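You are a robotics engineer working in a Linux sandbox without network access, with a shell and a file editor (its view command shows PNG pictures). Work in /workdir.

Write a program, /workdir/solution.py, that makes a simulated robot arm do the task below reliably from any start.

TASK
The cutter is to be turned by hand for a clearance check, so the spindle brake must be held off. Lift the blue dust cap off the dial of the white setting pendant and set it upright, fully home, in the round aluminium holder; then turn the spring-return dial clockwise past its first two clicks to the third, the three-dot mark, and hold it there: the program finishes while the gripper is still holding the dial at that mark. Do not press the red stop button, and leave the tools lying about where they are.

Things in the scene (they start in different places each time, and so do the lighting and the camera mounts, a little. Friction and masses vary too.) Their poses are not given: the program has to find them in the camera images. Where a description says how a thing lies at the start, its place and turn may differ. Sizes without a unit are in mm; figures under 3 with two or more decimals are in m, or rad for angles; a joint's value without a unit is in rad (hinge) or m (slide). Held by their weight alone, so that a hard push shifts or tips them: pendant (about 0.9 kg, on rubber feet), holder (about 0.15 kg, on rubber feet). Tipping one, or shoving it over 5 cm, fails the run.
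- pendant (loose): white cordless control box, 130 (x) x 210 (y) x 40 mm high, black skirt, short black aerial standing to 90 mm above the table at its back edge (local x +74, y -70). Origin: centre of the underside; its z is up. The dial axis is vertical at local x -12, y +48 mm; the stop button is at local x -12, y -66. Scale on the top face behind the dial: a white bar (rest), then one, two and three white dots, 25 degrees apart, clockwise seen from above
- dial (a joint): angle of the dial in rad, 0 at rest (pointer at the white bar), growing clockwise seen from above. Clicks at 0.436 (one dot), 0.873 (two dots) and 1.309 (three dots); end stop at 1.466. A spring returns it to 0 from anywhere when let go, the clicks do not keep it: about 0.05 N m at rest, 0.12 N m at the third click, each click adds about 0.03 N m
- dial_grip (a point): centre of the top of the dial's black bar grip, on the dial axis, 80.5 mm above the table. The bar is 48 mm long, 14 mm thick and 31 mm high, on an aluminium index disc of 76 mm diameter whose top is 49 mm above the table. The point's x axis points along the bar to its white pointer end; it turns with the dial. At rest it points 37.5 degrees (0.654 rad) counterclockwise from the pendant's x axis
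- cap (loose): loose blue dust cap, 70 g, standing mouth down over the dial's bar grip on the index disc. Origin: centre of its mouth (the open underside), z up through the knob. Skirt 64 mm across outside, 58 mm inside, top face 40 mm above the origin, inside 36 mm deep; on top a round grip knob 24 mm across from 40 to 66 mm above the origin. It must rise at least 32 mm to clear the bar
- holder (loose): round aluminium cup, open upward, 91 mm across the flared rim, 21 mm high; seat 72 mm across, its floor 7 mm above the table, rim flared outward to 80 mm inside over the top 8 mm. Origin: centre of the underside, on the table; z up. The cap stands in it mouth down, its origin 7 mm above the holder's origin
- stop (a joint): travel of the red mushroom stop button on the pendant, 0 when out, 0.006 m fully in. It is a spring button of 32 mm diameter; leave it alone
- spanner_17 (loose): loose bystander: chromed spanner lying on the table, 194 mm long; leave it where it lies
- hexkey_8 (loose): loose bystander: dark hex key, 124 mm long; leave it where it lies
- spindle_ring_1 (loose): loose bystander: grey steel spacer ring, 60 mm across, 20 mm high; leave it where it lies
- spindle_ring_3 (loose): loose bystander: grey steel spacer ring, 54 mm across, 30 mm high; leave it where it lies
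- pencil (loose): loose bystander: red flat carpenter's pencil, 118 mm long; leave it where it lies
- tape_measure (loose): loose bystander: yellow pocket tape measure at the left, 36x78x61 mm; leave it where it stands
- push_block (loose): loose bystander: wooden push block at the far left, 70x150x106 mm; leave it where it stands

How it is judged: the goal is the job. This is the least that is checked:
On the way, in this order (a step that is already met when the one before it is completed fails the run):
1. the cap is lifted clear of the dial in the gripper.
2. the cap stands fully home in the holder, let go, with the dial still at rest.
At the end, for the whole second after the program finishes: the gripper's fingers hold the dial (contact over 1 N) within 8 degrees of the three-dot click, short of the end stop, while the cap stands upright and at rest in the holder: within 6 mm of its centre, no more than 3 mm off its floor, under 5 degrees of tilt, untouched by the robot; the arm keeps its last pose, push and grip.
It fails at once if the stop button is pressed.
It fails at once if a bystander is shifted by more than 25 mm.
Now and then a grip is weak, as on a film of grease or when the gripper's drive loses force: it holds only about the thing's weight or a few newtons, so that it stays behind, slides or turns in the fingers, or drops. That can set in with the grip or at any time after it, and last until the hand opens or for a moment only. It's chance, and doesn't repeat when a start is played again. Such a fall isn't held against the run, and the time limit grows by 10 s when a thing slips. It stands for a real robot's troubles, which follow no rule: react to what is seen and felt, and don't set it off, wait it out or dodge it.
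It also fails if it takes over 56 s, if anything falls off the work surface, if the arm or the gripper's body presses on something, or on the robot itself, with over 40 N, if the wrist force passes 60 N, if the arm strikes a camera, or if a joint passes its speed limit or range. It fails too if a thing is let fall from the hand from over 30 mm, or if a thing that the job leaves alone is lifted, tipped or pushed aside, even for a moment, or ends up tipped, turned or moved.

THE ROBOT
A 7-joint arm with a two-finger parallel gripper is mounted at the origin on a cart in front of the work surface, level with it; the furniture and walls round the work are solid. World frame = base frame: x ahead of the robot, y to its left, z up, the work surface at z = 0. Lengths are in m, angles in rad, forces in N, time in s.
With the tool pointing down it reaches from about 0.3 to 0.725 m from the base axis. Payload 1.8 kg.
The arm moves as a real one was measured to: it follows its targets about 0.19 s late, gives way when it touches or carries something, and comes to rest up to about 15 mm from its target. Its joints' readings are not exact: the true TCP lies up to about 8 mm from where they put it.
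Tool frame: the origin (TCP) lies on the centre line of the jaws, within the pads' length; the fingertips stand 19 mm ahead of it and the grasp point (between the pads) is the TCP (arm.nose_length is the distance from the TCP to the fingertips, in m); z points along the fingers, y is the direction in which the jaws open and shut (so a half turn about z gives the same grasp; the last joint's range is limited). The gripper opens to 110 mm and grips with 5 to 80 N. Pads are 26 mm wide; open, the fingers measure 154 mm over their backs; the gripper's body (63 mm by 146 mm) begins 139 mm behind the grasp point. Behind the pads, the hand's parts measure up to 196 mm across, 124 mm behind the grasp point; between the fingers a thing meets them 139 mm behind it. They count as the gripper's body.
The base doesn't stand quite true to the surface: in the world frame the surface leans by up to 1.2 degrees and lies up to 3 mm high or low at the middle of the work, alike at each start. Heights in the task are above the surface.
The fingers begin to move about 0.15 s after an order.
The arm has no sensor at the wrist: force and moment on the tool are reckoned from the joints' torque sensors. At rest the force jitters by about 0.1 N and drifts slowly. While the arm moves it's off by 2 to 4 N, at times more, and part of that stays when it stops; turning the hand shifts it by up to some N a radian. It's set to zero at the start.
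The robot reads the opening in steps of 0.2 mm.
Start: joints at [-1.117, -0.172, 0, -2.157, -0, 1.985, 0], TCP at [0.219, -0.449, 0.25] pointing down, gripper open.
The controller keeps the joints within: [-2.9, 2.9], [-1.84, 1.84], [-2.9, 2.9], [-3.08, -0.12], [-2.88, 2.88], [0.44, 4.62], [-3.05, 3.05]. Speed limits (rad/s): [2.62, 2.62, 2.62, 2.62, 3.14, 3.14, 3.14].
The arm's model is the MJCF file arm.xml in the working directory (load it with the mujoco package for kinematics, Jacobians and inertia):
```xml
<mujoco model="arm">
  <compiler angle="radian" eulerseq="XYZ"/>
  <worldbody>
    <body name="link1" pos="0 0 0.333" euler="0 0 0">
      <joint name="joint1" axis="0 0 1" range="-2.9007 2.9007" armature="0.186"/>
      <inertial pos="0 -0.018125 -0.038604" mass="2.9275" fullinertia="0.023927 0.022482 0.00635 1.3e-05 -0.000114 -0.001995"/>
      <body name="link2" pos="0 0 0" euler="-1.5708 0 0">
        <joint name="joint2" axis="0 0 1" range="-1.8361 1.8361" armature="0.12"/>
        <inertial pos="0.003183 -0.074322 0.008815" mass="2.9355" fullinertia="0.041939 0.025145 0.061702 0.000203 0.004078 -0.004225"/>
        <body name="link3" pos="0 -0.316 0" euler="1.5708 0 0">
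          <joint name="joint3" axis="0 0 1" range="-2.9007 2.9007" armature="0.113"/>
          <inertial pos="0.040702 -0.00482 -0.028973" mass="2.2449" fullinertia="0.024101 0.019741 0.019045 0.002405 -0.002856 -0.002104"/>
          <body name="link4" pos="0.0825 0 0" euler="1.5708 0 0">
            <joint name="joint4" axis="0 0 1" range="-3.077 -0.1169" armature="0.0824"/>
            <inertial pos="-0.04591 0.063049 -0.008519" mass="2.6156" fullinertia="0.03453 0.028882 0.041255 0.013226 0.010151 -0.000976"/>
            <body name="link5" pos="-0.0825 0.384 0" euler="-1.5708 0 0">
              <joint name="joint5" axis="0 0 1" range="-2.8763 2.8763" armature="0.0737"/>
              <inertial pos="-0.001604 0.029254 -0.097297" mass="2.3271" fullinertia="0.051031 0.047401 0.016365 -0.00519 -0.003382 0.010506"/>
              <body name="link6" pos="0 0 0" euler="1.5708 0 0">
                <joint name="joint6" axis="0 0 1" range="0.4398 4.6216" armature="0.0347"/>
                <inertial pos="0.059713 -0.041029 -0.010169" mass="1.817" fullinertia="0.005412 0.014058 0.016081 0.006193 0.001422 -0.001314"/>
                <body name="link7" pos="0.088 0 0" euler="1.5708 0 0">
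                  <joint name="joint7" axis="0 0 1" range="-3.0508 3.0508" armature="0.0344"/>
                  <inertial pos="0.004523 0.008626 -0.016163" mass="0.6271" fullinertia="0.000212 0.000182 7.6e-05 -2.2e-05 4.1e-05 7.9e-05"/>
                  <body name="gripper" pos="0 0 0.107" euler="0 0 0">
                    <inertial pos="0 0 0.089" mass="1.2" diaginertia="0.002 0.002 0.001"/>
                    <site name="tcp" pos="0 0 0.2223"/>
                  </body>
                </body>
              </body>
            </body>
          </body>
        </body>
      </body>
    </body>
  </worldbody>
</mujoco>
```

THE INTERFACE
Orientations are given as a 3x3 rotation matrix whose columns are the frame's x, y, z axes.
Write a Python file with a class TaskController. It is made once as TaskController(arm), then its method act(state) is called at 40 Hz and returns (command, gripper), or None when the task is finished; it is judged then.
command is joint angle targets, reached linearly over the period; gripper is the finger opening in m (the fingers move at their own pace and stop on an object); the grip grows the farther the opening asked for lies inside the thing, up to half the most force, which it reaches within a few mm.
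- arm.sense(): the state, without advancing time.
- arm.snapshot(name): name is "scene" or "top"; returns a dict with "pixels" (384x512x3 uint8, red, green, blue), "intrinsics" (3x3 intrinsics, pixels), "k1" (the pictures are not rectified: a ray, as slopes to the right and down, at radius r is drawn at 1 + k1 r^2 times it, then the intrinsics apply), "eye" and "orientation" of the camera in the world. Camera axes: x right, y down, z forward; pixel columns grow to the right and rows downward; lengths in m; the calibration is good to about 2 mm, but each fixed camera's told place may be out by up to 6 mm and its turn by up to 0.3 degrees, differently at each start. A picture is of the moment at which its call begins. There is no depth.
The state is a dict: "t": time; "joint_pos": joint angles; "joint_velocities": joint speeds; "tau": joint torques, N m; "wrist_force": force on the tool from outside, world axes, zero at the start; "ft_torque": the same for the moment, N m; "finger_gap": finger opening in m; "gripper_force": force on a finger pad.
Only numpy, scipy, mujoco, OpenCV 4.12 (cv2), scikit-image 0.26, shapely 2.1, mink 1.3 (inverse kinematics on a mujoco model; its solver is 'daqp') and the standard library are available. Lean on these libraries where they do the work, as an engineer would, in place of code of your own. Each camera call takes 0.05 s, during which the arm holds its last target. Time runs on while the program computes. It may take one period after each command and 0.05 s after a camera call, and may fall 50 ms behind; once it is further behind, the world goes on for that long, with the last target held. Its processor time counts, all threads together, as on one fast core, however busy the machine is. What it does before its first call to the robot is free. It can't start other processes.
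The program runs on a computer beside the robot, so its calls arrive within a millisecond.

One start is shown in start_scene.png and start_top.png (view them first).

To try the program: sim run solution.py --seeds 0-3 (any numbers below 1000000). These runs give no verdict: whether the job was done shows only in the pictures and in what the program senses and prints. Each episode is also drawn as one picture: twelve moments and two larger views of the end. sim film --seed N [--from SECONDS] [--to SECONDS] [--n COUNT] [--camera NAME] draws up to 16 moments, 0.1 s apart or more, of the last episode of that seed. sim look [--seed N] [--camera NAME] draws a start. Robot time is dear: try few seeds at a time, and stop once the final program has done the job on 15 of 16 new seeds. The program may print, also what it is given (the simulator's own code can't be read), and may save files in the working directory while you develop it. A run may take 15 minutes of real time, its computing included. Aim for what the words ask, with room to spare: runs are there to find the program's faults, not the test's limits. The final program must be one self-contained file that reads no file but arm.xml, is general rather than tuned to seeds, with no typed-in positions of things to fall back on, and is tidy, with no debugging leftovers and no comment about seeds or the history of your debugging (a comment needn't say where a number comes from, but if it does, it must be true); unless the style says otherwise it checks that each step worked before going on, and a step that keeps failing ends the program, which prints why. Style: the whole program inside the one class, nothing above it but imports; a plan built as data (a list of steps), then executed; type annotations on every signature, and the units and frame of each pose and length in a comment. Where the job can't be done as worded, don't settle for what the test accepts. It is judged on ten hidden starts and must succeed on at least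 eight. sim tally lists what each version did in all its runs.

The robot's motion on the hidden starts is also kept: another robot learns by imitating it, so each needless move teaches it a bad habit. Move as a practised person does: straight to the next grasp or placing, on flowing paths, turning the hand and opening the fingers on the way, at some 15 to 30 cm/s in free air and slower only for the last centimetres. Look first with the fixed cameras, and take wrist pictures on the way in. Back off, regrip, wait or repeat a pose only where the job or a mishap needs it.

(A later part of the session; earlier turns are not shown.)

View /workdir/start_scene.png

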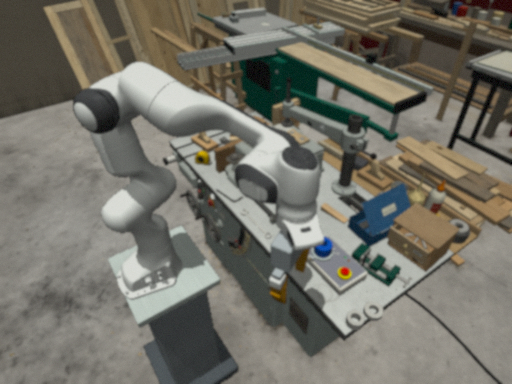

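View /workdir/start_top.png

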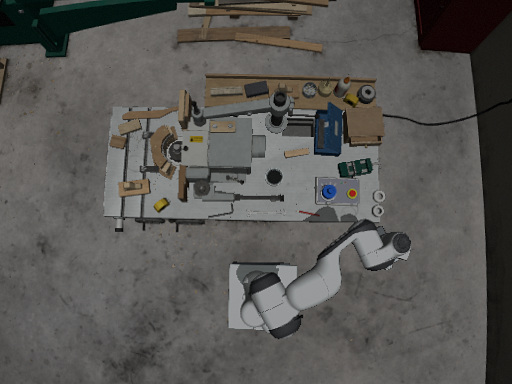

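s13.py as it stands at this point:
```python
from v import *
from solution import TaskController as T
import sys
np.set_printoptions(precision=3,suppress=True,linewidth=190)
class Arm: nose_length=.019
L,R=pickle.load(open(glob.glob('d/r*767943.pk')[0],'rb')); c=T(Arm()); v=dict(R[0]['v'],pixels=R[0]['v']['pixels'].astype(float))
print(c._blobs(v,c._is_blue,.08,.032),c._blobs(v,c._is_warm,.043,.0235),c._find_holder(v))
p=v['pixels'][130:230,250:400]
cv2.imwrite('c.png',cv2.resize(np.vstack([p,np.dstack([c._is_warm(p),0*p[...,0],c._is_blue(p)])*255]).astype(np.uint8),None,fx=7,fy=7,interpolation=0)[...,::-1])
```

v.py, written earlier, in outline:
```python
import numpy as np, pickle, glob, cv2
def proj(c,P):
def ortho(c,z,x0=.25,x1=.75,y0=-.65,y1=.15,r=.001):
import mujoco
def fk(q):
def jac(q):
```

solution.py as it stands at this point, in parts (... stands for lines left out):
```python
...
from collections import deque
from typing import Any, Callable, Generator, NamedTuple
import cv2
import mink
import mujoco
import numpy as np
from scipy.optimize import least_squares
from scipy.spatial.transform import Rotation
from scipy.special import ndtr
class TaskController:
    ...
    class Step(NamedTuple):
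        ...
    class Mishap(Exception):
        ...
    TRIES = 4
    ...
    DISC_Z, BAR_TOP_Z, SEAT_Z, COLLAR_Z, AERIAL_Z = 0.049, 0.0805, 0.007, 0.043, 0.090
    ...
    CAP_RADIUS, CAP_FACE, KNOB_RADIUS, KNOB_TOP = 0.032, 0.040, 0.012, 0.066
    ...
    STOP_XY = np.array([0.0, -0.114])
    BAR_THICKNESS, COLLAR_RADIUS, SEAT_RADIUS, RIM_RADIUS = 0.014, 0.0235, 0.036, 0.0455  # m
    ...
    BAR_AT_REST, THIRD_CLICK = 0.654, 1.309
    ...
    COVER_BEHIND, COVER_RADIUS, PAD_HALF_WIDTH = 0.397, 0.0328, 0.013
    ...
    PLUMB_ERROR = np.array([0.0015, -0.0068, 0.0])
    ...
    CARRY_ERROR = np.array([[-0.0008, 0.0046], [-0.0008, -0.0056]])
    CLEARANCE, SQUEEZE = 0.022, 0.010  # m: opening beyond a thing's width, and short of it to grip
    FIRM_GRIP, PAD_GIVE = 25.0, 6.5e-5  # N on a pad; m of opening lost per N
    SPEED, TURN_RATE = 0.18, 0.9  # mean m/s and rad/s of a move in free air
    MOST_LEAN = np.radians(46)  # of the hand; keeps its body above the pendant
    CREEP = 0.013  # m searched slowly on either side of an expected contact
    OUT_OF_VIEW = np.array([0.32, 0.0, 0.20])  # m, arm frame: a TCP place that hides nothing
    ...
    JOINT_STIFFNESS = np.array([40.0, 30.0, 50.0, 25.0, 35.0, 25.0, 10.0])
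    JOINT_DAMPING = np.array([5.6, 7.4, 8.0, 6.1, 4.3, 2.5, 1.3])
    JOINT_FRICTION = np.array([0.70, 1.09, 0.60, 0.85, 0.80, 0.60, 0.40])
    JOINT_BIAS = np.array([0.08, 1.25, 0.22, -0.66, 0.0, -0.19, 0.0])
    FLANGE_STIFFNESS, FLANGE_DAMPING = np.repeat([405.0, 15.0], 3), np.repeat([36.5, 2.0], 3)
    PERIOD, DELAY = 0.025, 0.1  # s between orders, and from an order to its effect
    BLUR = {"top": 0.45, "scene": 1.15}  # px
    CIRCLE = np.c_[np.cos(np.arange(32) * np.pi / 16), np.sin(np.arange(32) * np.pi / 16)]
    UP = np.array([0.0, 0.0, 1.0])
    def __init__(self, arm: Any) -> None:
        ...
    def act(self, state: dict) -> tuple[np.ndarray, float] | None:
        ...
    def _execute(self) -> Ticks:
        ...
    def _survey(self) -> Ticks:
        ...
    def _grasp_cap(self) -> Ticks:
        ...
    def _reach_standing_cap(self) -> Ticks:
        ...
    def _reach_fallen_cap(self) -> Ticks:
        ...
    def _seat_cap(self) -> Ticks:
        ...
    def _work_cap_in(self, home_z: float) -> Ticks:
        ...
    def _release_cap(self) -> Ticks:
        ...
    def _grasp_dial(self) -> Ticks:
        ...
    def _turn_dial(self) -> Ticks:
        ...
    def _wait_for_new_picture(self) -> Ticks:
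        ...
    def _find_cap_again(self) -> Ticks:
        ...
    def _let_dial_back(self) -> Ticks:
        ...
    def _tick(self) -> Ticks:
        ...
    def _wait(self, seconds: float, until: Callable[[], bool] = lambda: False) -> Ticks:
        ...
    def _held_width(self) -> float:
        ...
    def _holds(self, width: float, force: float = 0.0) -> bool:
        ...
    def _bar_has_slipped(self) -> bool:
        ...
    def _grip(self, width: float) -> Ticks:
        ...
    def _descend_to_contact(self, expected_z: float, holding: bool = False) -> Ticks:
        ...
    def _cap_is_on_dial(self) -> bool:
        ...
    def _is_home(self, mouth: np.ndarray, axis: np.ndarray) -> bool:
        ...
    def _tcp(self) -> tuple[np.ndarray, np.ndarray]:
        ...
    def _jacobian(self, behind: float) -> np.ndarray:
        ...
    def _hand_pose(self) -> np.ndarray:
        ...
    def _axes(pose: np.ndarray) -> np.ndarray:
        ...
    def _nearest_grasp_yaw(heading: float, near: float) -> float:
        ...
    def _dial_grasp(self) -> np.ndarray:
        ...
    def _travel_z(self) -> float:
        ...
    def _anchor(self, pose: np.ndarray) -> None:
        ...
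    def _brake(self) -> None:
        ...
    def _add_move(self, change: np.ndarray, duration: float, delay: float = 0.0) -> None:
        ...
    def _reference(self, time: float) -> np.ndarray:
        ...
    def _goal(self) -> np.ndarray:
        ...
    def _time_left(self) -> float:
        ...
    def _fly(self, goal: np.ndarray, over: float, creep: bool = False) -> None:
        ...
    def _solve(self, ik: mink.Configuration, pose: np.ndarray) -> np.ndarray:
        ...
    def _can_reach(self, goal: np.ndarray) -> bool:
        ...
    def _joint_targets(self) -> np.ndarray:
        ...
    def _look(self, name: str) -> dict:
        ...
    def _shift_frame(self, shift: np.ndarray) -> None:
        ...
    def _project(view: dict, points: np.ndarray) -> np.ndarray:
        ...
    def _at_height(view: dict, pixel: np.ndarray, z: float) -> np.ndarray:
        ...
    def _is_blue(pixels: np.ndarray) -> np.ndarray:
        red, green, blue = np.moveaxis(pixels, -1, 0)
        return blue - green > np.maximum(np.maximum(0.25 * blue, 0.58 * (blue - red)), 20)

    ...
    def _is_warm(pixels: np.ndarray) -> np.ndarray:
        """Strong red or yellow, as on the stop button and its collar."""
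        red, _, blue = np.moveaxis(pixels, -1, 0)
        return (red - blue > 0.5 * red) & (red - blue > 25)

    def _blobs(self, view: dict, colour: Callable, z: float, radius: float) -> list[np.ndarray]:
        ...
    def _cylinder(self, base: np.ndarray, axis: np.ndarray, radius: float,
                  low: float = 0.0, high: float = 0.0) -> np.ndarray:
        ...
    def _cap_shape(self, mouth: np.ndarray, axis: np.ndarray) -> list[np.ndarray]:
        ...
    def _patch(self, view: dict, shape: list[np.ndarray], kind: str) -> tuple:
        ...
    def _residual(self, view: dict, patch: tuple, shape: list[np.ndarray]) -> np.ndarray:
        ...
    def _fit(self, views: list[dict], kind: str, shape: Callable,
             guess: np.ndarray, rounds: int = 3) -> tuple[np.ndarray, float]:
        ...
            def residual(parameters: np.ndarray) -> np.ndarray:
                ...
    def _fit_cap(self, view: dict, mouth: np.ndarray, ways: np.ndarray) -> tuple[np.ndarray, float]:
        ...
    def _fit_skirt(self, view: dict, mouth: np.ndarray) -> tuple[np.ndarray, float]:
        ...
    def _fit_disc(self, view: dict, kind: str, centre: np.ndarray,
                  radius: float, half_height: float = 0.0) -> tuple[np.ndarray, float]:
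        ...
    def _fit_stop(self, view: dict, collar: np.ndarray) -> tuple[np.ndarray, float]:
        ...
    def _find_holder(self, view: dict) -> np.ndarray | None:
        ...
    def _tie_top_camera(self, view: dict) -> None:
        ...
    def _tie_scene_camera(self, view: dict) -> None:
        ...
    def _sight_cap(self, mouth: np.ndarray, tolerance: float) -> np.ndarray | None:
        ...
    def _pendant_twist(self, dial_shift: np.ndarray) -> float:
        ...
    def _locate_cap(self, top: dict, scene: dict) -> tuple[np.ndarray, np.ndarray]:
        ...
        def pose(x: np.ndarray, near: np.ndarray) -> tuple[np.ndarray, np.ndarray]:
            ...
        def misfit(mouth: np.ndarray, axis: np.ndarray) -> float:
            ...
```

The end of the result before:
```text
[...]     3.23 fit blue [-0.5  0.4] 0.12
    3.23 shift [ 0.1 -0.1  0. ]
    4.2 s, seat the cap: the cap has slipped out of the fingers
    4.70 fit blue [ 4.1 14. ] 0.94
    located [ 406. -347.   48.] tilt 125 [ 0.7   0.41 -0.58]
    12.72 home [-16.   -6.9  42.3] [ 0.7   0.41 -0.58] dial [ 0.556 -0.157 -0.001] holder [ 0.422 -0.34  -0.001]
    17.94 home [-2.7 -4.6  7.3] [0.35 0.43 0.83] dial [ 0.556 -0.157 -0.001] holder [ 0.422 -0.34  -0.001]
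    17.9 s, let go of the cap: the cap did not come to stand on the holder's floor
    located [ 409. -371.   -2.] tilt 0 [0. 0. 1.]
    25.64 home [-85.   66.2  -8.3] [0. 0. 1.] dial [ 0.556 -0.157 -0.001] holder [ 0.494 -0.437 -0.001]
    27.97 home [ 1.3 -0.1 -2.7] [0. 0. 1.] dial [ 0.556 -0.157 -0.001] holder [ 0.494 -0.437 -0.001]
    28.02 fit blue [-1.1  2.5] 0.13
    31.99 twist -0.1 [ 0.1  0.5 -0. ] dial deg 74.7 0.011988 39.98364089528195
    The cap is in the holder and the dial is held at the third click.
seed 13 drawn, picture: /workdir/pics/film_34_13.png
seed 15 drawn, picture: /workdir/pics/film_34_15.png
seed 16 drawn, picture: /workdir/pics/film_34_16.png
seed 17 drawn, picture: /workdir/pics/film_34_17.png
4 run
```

```bash
cd /workdir; export OMP_NUM_THREADS=1; sed -i 's/767943/939999/' s13.py; python s13.py; sim film --seed 16 --from 6 --to 13.5 --n 12 --camera top
```

View /workdir/c.png

```text
[] [array([0.739, 0.34 , 0.043]), array([ 0.491, -0.266,  0.043]), array([0.438, 0.508, 0.043])] [ 0.42  -0.413  0.   ]
picture: /workdir/pics/part_2_16.png
```

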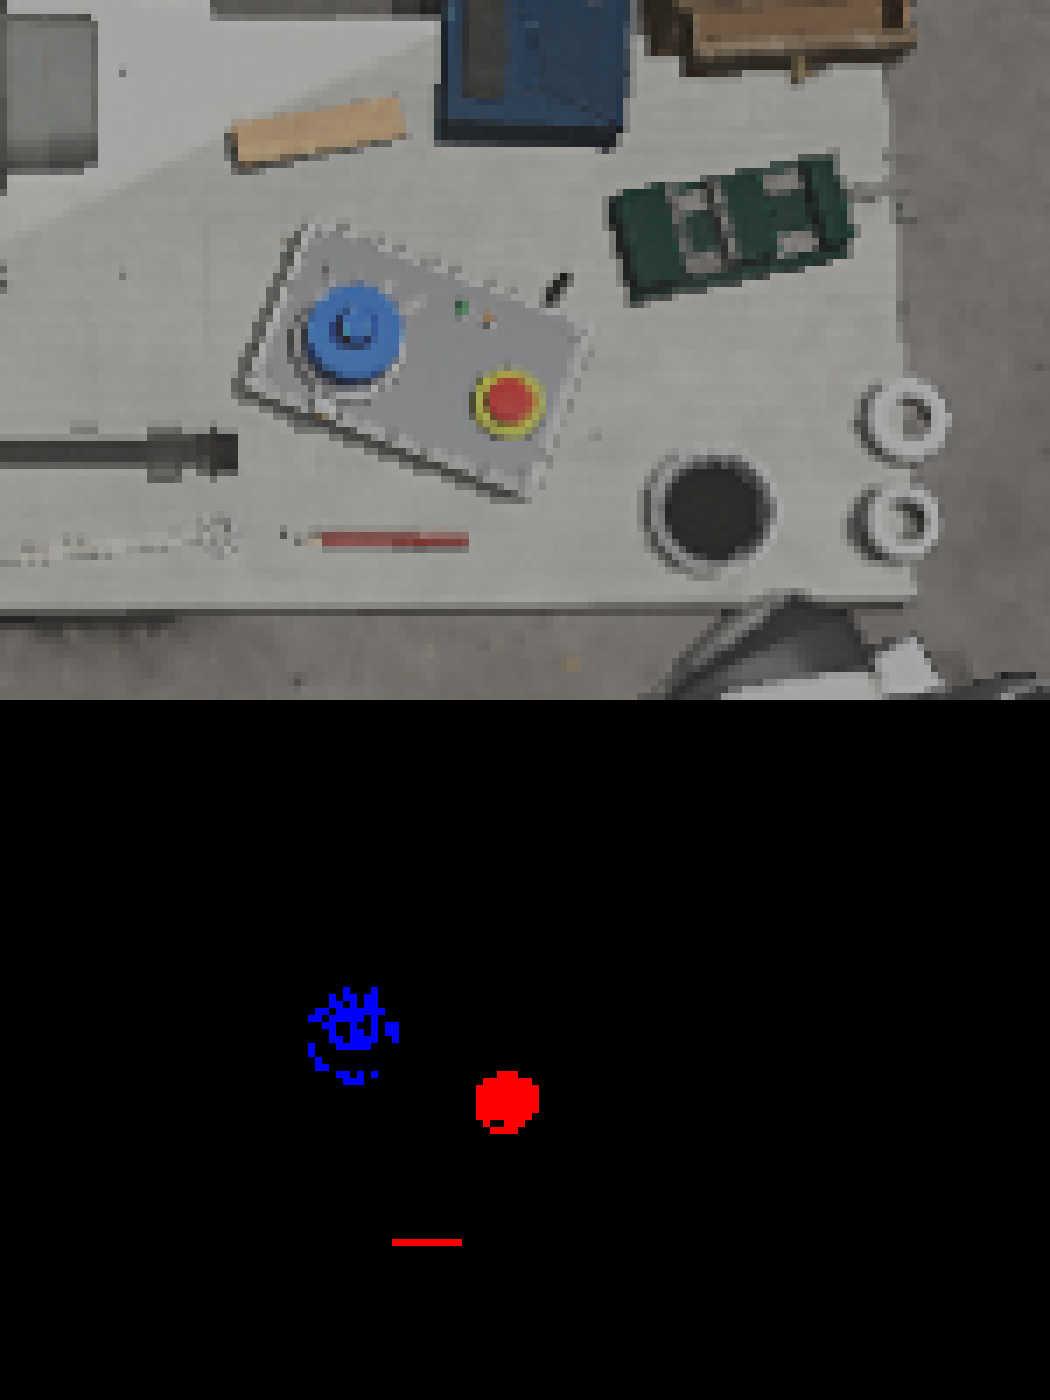

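```bash
cd /workdir; mkdir -p lk; time (for i in $(seq 100 159); do f=$(sim look --seed $i --camera top | sed 's/picture: //'); cp $f lk/t$i.png || break; done); ls lk | wc -l; python -c "
import cv2,glob,numpy as np
I=[cv2.imread(f) for f in sorted(glob.glob('lk/t*.png'))]; print(I[0].shape)
I=[cv2.resize(i[145:270,255:425],None,fx=1.7,fy=1.7) for i in I]
cv2.imwrite('c.png',np.vstack([np.hstack(I[i:i+6]) for i in range(0,len(I)-5,6)]))"
```

View /workdir/c.png

```text
60
(384, 512, 3)

real	3m25.494s
user	0m2.133s
sys	0m0.667s
```

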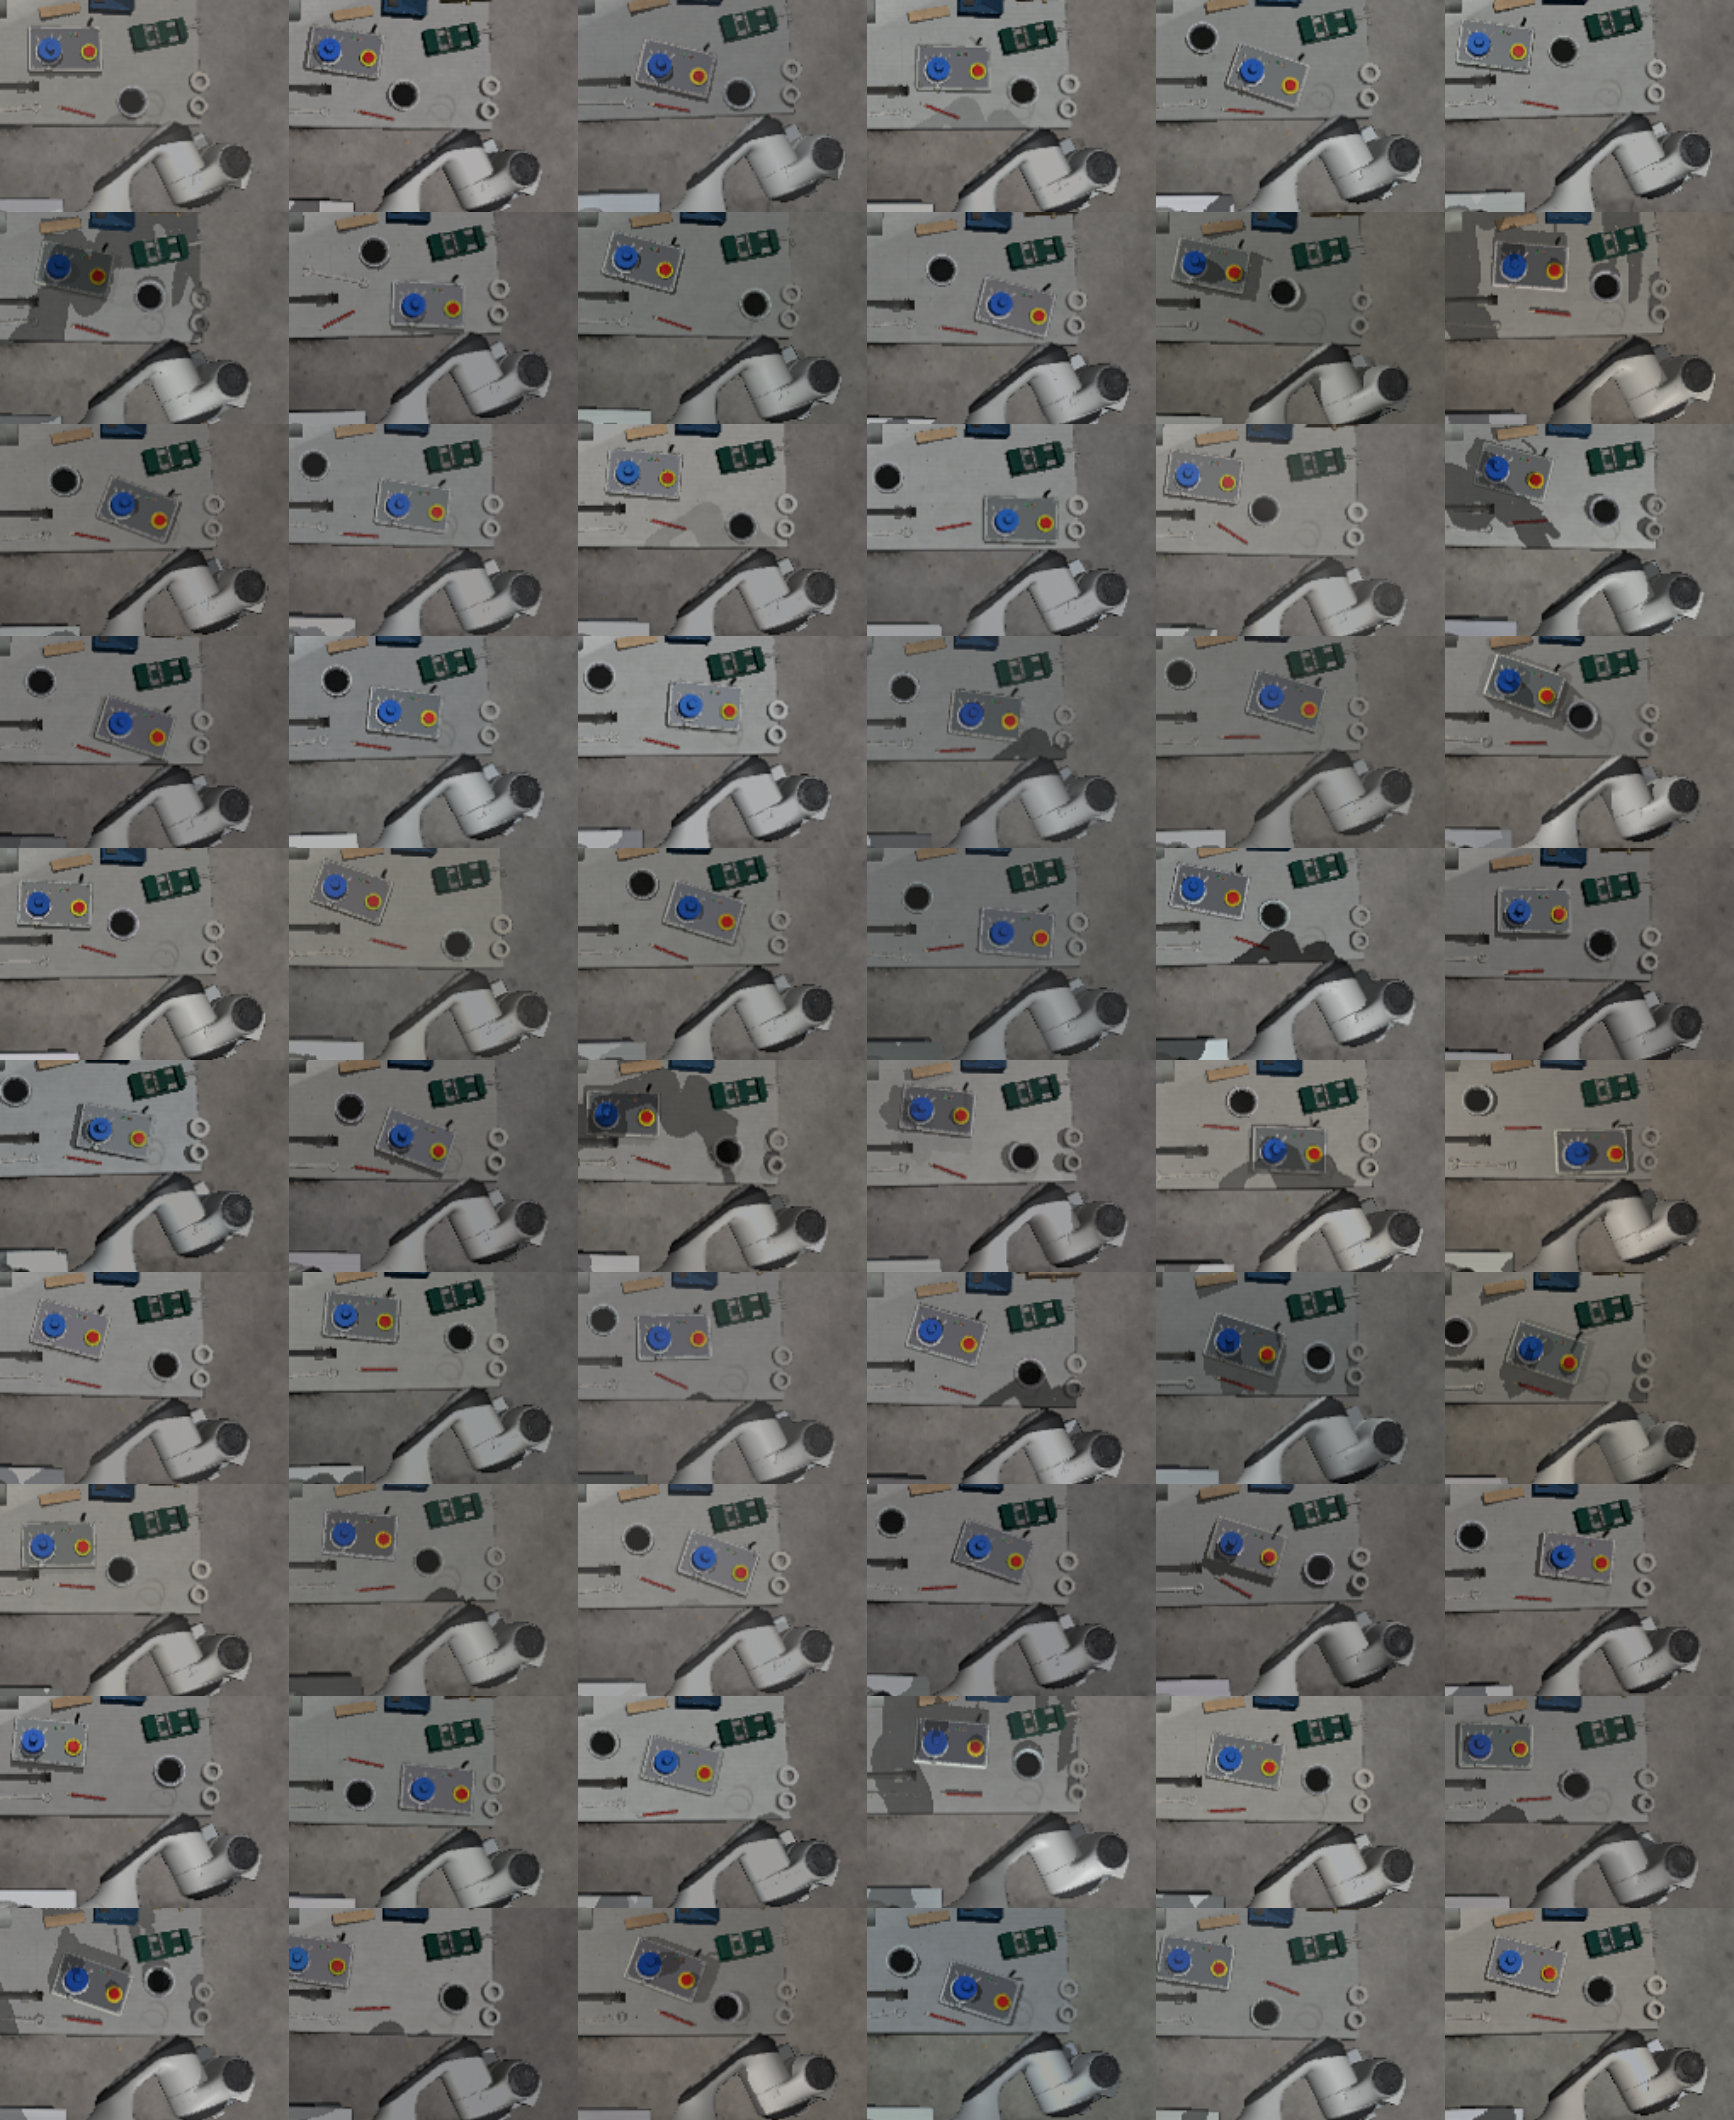

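```bash
cd /workdir; export OMP_NUM_THREADS=1; python - <<'E'
s=open('solution.py').read()
def rep(a,b):
    global s
    assert s.count(a)==1,a
    s=s.replace(a,b)
rep("""        red, green, blue = np.moveaxis(pixels, -1, 0)
        return blue - green > np.maximum(np.maximum(0.25 * blue, 0.58 * (blue - red)), 20)""","""        red, green, blue = np.moveaxis(pixels, -1, 0)
        return blue - np.maximum(red, green) > np.maximum(0.22 * blue, 20)""")
rep("red - blue > 0.5 * red","red - blue > 0.38 * red")
open('solution.py','w').write(s)
E
cat > lk.py <<'E'
from v import *
from solution import TaskController as T
np.set_printoptions(precision=1,suppress=True,linewidth=190)
d=pickle.load(open(sorted(glob.glob('d/p*.pk'))[3],'rb')); rng=np.random.default_rng(0)
class Arm: nose_length=.019
ims=[]
for f in sorted(glob.glob('lk/t*.png')):
    c=T(Arm()); c.state=d['st']; v={k:np.array(x,float) for k,x in d['top'][0].items()}; v['pixels']=cv2.imread(f)[...,::-1].astype(float); v['blur']=.45
    B=c._blobs(v,c._is_blue,.08,.032); W=c._blobs(v,c._is_warm,.043,.0235)
    P=[(a,b) for a in B for b in W if abs(np.linalg.norm((a-b)[:2])-.114)<.012]
    F=[]; o=c._fit_disc; c._fit_disc=lambda *a:(F.append(o(*a)),F[-1])[1]; h=c._find_holder(v); del c._fit_disc
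    g=np.float32(v['pixels'].mean(-1)); t=np.float32(np.hypot(*np.ogrid[-10:11,-10:11])>7.6); S=cv2.matchTemplate(g,t,cv2.TM_CCOEFF_NORMED)
    u=c._project(v,h).astype(int)-10; sc=S[u[1]-2:u[1]+3,u[0]-2:u[0]+3].max(); S[u[1]-8:u[1]+9,u[0]-8:u[0]+9]=0; sc2=S[120:260,90:375].max()
    t=np.float32(np.hypot(*np.ogrid[-12:13,-12:13])>9.5); S=cv2.matchTemplate(g[215:280,375:425],t,cv2.TM_CCOEFF_NORMED); u=np.array(cv2.minMaxLoc(S)[3])+[387,227]
    cv=c._at_height(v,u,.647); R=[c._fit_disc(v,'dark',cv+np.r_[.016*w,0],.0328) for w in c.CIRCLE[::4]]; X=np.array([r[0][:2] for r in R])
    s='%s B%d P%d'%(f[4:7],len(B),len(P))
    if P:
        cap,m=c._fit_cap(v,np.r_[P[0][0][:2],.049],np.eye(3)[:2]); st,m2=c._fit_stop(v,P[0][1]); a=cap-st
        s+=' d0 %.1f d %.1f yaw %.0f m %.2f %.2f'%(1e3*np.linalg.norm((P[0][0]-P[0][1])[:2]),1e3*np.linalg.norm(a[:2]),np.degrees(np.arctan2(a[1],a[0]))-90,m,m2)
    print(s,'H',h[:2]*1e3,len(F),'%.2f sc %.2f/%.2f'%(F[-1][1],sc,sc2),'cover',np.ptp(X,axis=0)*1e3,(np.median(X,0)-cv[:2])*1e3,'%.2f'%max(r[1] for r in R))
    q=cv2.resize(v['pixels'][u[1]-15:u[1]+15,u[0]-15:u[0]+15].astype(np.uint8),None,fx=6,fy=6,interpolation=cv2.INTER_CUBIC)
    for w in (c._project(v,c._cylinder(np.r_[np.median(X,0),.647],c.UP,.0328))-u+15.5)*6: cv2.circle(q,tuple(w.round().astype(int)),1,(255,255,0),-1)
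    ims.append(q)
cv2.imwrite('c.png',np.vstack([np.hstack(ims[i:i+10]) for i in range(0,60,10)])[...,::-1])
E
python lk.py
```

View /workdir/c.png

```text
100 B1 P1 d0 111.9 d 111.9 yaw -1 m 0.30 0.15 H [ 432.3 -318.2] 1 0.32 sc 0.91/0.67 cover [0. 0.] [0.9 0.1] 0.42
101 B1 P1 d0 112.3 d 112.0 yaw -9 m 0.27 0.16 H [ 450.4 -270.9] 1 0.26 sc 0.88/0.65 cover [0. 0.] [0.7 0. ] 0.59
102 B2 P1 d0 114.4 d 114.6 yaw -13 m 0.27 0.13 H [ 455.1 -400.7] 1 0.24 sc 0.89/0.73 cover [0. 0.] [-0.4  1.8] 0.40
103 B2 P1 d0 113.3 d 112.9 yaw -1 m 0.26 0.11 H [ 459.9 -388.4] 1 0.23 sc 0.91/0.66 cover [0. 0.] [-0.3  1.7] 0.46
104 B1 P1 d0 116.5 d 115.4 yaw -19 m 0.17 0.12 H [614.  -78.3] 1 0.35 sc 0.89/0.63 cover [0. 0.] [ 1.  -1.2] 0.44
105 B2 P1 d0 112.7 d 112.9 yaw -8 m 0.23 0.14 H [ 576.8 -282.7] 1 0.28 sc 0.92/0.63 cover [0. 0.] [0.2 1. ] 0.51
106 B2 P1 d0 114.6 d 113.8 yaw -12 m 0.17 0.12 H [ 479.3 -369.9] 1 0.22 sc 0.89/0.69 cover [0. 0.] [-0.7  1.9] 0.39
107 B2 P1 d0 114.1 d 113.8 yaw -3 m 0.21 0.12 H [ 609.2 -187.7] 1 0.31 sc 0.88/0.67 cover [0. 0.] [ 0.9 -0.3] 0.41
108 B2 P1 d0 114.2 d 114.2 yaw -15 m 0.23 0.14 H [ 457.9 -447.2] 1 0.23 sc 0.90/0.64 cover [0. 0.] [-1.  -0.2] 0.37
109 B2 P1 d0 114.4 d 113.9 yaw -16 m 0.19 0.12 H [ 556.  -157.9] 1 0.25 sc 0.90/0.63 cover [0. 0.] [-2.  -0.7] 0.54
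110 B1 P1 d0 113.6 d 113.9 yaw -11 m 0.22 0.14 H [ 491.3 -305.9] 1 0.25 sc 0.86/0.66 cover [0. 0.] [0.3 3. ] 0.30
111 B1 P1 d0 115.1 d 115.1 yaw -4 m 0.15 0.19 H [ 507.7 -404.4] 1 0.22 sc 0.88/0.78 cover [0. 0.] [-1.3  0.6] 0.38
112 B2 P1 d0 115.2 d 114.3 yaw -22 m 0.17 0.11 H [ 559.3 -127.2] 1 0.25 sc 0.91/0.65 cover [0. 0.] [0.1 2.1] 0.42
113 B2 P1 d0 112.4 d 112.2 yaw -8 m 0.24 0.10 H [604.4 -17.3] 1 0.21 sc 0.93/0.65 cover [0.  0.1] [-1.9  0.9] 0.54
114 B2 P1 d0 114.0 d 113.8 yaw -5 m 0.23 0.14 H [ 428.8 -408.8] 1 0.20 sc 0.93/0.71 cover [0. 0.] [-0.6 -0.3] 0.49
115 B2 P1 d0 114.6 d 113.6 yaw -2 m 0.16 0.11 H [569.3  -3.9] 1 0.19 sc 0.92/0.65 cover [0. 0.] [ 1.1 -0.9] 0.44
116 B1 P1 d0 113.2 d 113.0 yaw -9 m 0.22 0.15 H [ 476.3 -252. ] 1 0.34 sc 0.90/0.63 cover [0.1 0. ] [ 1.2 -1. ] 0.49
117 B1 P1 d0 112.2 d 112.8 yaw -14 m 0.21 0.11 H [ 470.4 -400.4] 1 0.25 sc 0.88/0.70 cover [0.1 0. ] [ 0.5 -1.7] 0.59
118 B2 P1 d0 112.8 d 112.4 yaw -18 m 0.25 0.08 H [590.5 -61.7] 1 0.24 sc 0.91/0.64 cover [0. 0.] [-0.5  1.8] 0.47
119 B2 P1 d0 113.5 d 113.3 yaw -7 m 0.24 0.11 H [594.2 -80.2] 1 0.27 sc 0.88/0.63 cover [0. 0.] [-0.   1.2] 0.49
120 B1 P1 d0 113.5 d 112.6 yaw -6 m 0.22 0.13 H [604.6  -8.4] 1 0.25 sc 0.89/0.65 cover [0. 0.] [0.7 0.6] 0.56
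121 B1 P1 d0 112.0 d 112.1 yaw -7 m 0.19 0.09 H [572.7 -49.7] 1 0.25 sc 0.91/0.65 cover [0. 0.] [-0.1  0.4] 0.43
122 B1 P1 d0 113.0 d 113.8 yaw -16 m 0.25 0.10 H [614.2 -12.5] 1 0.32 sc 0.90/0.67 cover [0. 0.] [-1.5 -0.1] 0.48
123 B2 P1 d0 114.7 d 113.9 yaw -19 m 0.21 0.14 H [ 491.7 -330.9] 1 0.24 sc 0.82/0.67 cover [0. 0.] [-1.5  3.2] 0.37
124 B2 P1 d0 113.8 d 113.7 yaw -3 m 0.23 0.14 H [ 505.4 -293.3] 1 0.25 sc 0.92/0.65 cover [0. 0.] [-1.   0.2] 0.42
125 B1 P1 d0 114.8 d 114.3 yaw -19 m 0.27 0.16 H [ 445.6 -423.8] 1 0.23 sc 0.93/0.62 cover [0. 0.] [-2.2  0.9] 0.53
126 B2 P1 d0 113.5 d 113.6 yaw -18 m 0.24 0.08 H [ 619.4 -128.4] 1 0.28 sc 0.90/0.71 cover [0. 0.] [0.8 1.7] 0.43
127 B1 P1 d0 114.2 d 113.8 yaw -6 m 0.19 0.11 H [579.6 -88.7] 1 0.25 sc 0.93/0.67 cover [0. 0.] [-0.1 -1.4] 0.38
128 B2 P1 d0 113.4 d 113.4 yaw -11 m 0.20 0.14 H [ 527.9 -279.8] 1 0.32 sc 0.87/0.63 cover [0. 0.] [ 0.1 -0.3] 0.55
129 B2 P1 d0 113.0 d 113.1 yaw -2 m 0.25 0.16 H [ 448.4 -390.2] 1 0.31 sc 0.88/0.67 cover [0. 0.] [-0.5  1.1] 0.50
130 B2 P1 d0 111.6 d 112.2 yaw -11 m 0.26 0.13 H [634.6  10. ] 1 0.27 sc 0.89/0.65 cover [0.3 0.1] [0.4 0.8] 0.77
131 B2 P1 d0 113.4 d 113.1 yaw -20 m 0.27 0.11 H [ 586.9 -120. ] 1 0.34 sc 0.87/0.74 cover [0. 0.] [0.7 1.2] 0.42
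132 B2 P1 d0 112.3 d 112.4 yaw -2 m 0.24 0.16 H [ 459. -371.] 1 0.28 sc 0.82/0.68 cover [0. 0.] [-0.4  1.6] 0.60
133 B3 P1 d0 113.2 d 112.6 yaw -7 m 0.25 0.12 H [ 445.1 -392.1] 1 0.20 sc 0.88/0.63 cover [0.1 0. ] [-0.1 -2.3] 0.58
134 B2 P1 d0 115.2 d 115.2 yaw -3 m 0.20 0.14 H [ 601.7 -192. ] 1 0.29 sc 0.89/0.63 cover [0. 0.] [-0.6  1.7] 0.51
135 B1 P1 d0 112.0 d 111.7 yaw 2 m 0.22 0.14 H [607.  -36.6] 1 0.23 sc 0.87/0.72 cover [0. 0.] [0.4 1.9] 0.40
136 B2 P1 d0 112.9 d 112.7 yaw -15 m 0.26 0.14 H [ 454.5 -414.2] 1 0.19 sc 0.92/0.64 cover [0.1 0. ] [0.5 0.2] 0.54
137 B2 P1 d0 114.4 d 114.2 yaw -6 m 0.23 0.13 H [ 534.6 -434.2] 1 0.22 sc 0.92/0.66 cover [0. 0.] [-2.3  2.1] 0.46
138 B1 P1 d0 113.0 d 112.7 yaw 1 m 0.27 0.10 H [584.4 -17.9] 1 0.28 sc 0.90/0.63 cover [0. 0.] [-1.5  0.4] 0.46
139 B2 P1 d0 114.2 d 113.8 yaw -16 m 0.24 0.11 H [ 432.2 -407.8] 1 0.28 sc 0.77/0.64 cover [0. 0.] [ 0.8 -1.7] 0.51
140 B2 P1 d0 113.5 d 114.0 yaw -18 m 0.25 0.14 H [ 478.1 -407.4] 1 0.20 sc 0.86/0.72 cover [0. 0.] [-0.4  1.6] 0.35
141 B1 P2 d0 113.8 d 113.6 yaw -19 m 0.22 0.14 H [550.7  22.4] 1 0.25 sc 0.86/0.69 cover [0. 0.] [-0.6  0.3] 0.36
142 B1 P1 d0 114.2 d 113.7 yaw 1 m 0.25 0.15 H [ 475.2 -287.6] 1 0.27 sc 0.94/0.64 cover [0.1 0.1] [-0.3  0.3] 0.54
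143 B1 P1 d0 113.4 d 113.4 yaw -5 m 0.23 0.13 H [ 500.1 -340.5] 1 0.22 sc 0.93/0.63 cover [0. 0.] [-1.  -0.4] 0.43
144 B1 P1 d0 113.5 d 112.5 yaw -20 m 0.23 0.10 H [ 564.9 -115. ] 1 0.28 sc 0.90/0.65 cover [0. 0.] [0.2 0.8] 0.41
145 B2 P1 d0 112.2 d 112.0 yaw -19 m 0.25 0.10 H [613.6 -16.5] 1 0.25 sc 0.93/0.62 cover [0. 0.] [-1.7  1.2] 0.55
146 B2 P1 d0 111.5 d 111.9 yaw -17 m 0.36 0.15 H [ 480.5 -410.4] 1 0.45 sc 0.82/0.71 cover [0.  0.1] [ 0.7 -0.6] 0.64
147 B2 P1 d0 112.7 d 112.5 yaw -8 m 0.25 0.11 H [572.5 -23.1] 1 0.25 sc 0.89/0.64 cover [0. 0.] [ 0.3 -0.4] 0.55
148 B1 P1 d0 113.4 d 113.4 yaw -6 m 0.21 0.16 H [ 508.9 -428.9] 1 0.30 sc 0.84/0.62 cover [0. 0.] [0.1 1.5] 0.40
149 B2 P1 d0 112.5 d 112.7 yaw -5 m 0.22 0.10 H [ 441.1 -143.9] 1 0.21 sc 0.94/0.64 cover [0. 0.] [-2.1 -0.2] 0.36
150 B2 P1 d0 113.2 d 113.6 yaw -14 m 0.25 0.09 H [585.7 -16. ] 1 0.19 sc 0.92/0.67 cover [0. 0.] [0.4 1. ] 0.51
151 B2 P1 d0 116.0 d 114.8 yaw -5 m 0.25 0.16 H [ 524.3 -404.3] 1 0.24 sc 0.85/0.77 cover [0. 0.] [0.5 1.1] 0.40
152 B2 P1 d0 114.3 d 113.7 yaw -10 m 0.21 0.13 H [ 481.9 -404.3] 1 0.23 sc 0.92/0.64 cover [0. 0.] [-1.3  0.6] 0.46
153 B1 P1 d0 112.9 d 113.2 yaw -1 m 0.24 0.16 H [ 465.7 -317.3] 1 0.31 sc 0.90/0.64 cover [0.  0.1] [-0.   0.3] 0.70
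154 B1 P1 d0 113.2 d 112.3 yaw -18 m 0.20 0.13 H [ 511.5 -399.1] 1 0.29 sc 0.85/0.79 cover [0. 0.] [0.3 1.5] 0.33
155 B2 P1 d0 113.7 d 113.7 yaw -8 m 0.21 0.15 H [ 464.4 -418.1] 1 0.23 sc 0.90/0.67 cover [0.1 0. ] [-2.2  1.5] 0.63
156 B2 P1 d0 114.3 d 113.5 yaw -21 m 0.21 0.10 H [ 436.4 -363.9] 1 0.23 sc 0.89/0.67 cover [0. 0.] [1.1 3. ] 0.32
157 B2 P1 d0 113.4 d 113.2 yaw -18 m 0.21 0.08 H [569.4 -43.5] 1 0.23 sc 0.88/0.77 cover [0. 0.] [-1.3  1.9] 0.37
158 B2 P1 d0 113.0 d 112.8 yaw -9 m 0.27 0.14 H [ 422.2 -255.6] 1 0.31 sc 0.91/0.61 cover [0. 0.] [-2.1  0.5] 0.56
159 B2 P1 d0 113.1 d 113.2 yaw -14 m 0.27 0.14 H [ 486.8 -385.5] 1 0.26 sc 0.91/0.62 cover [0.1 0. ] [-0.3 -1.4] 0.70
```

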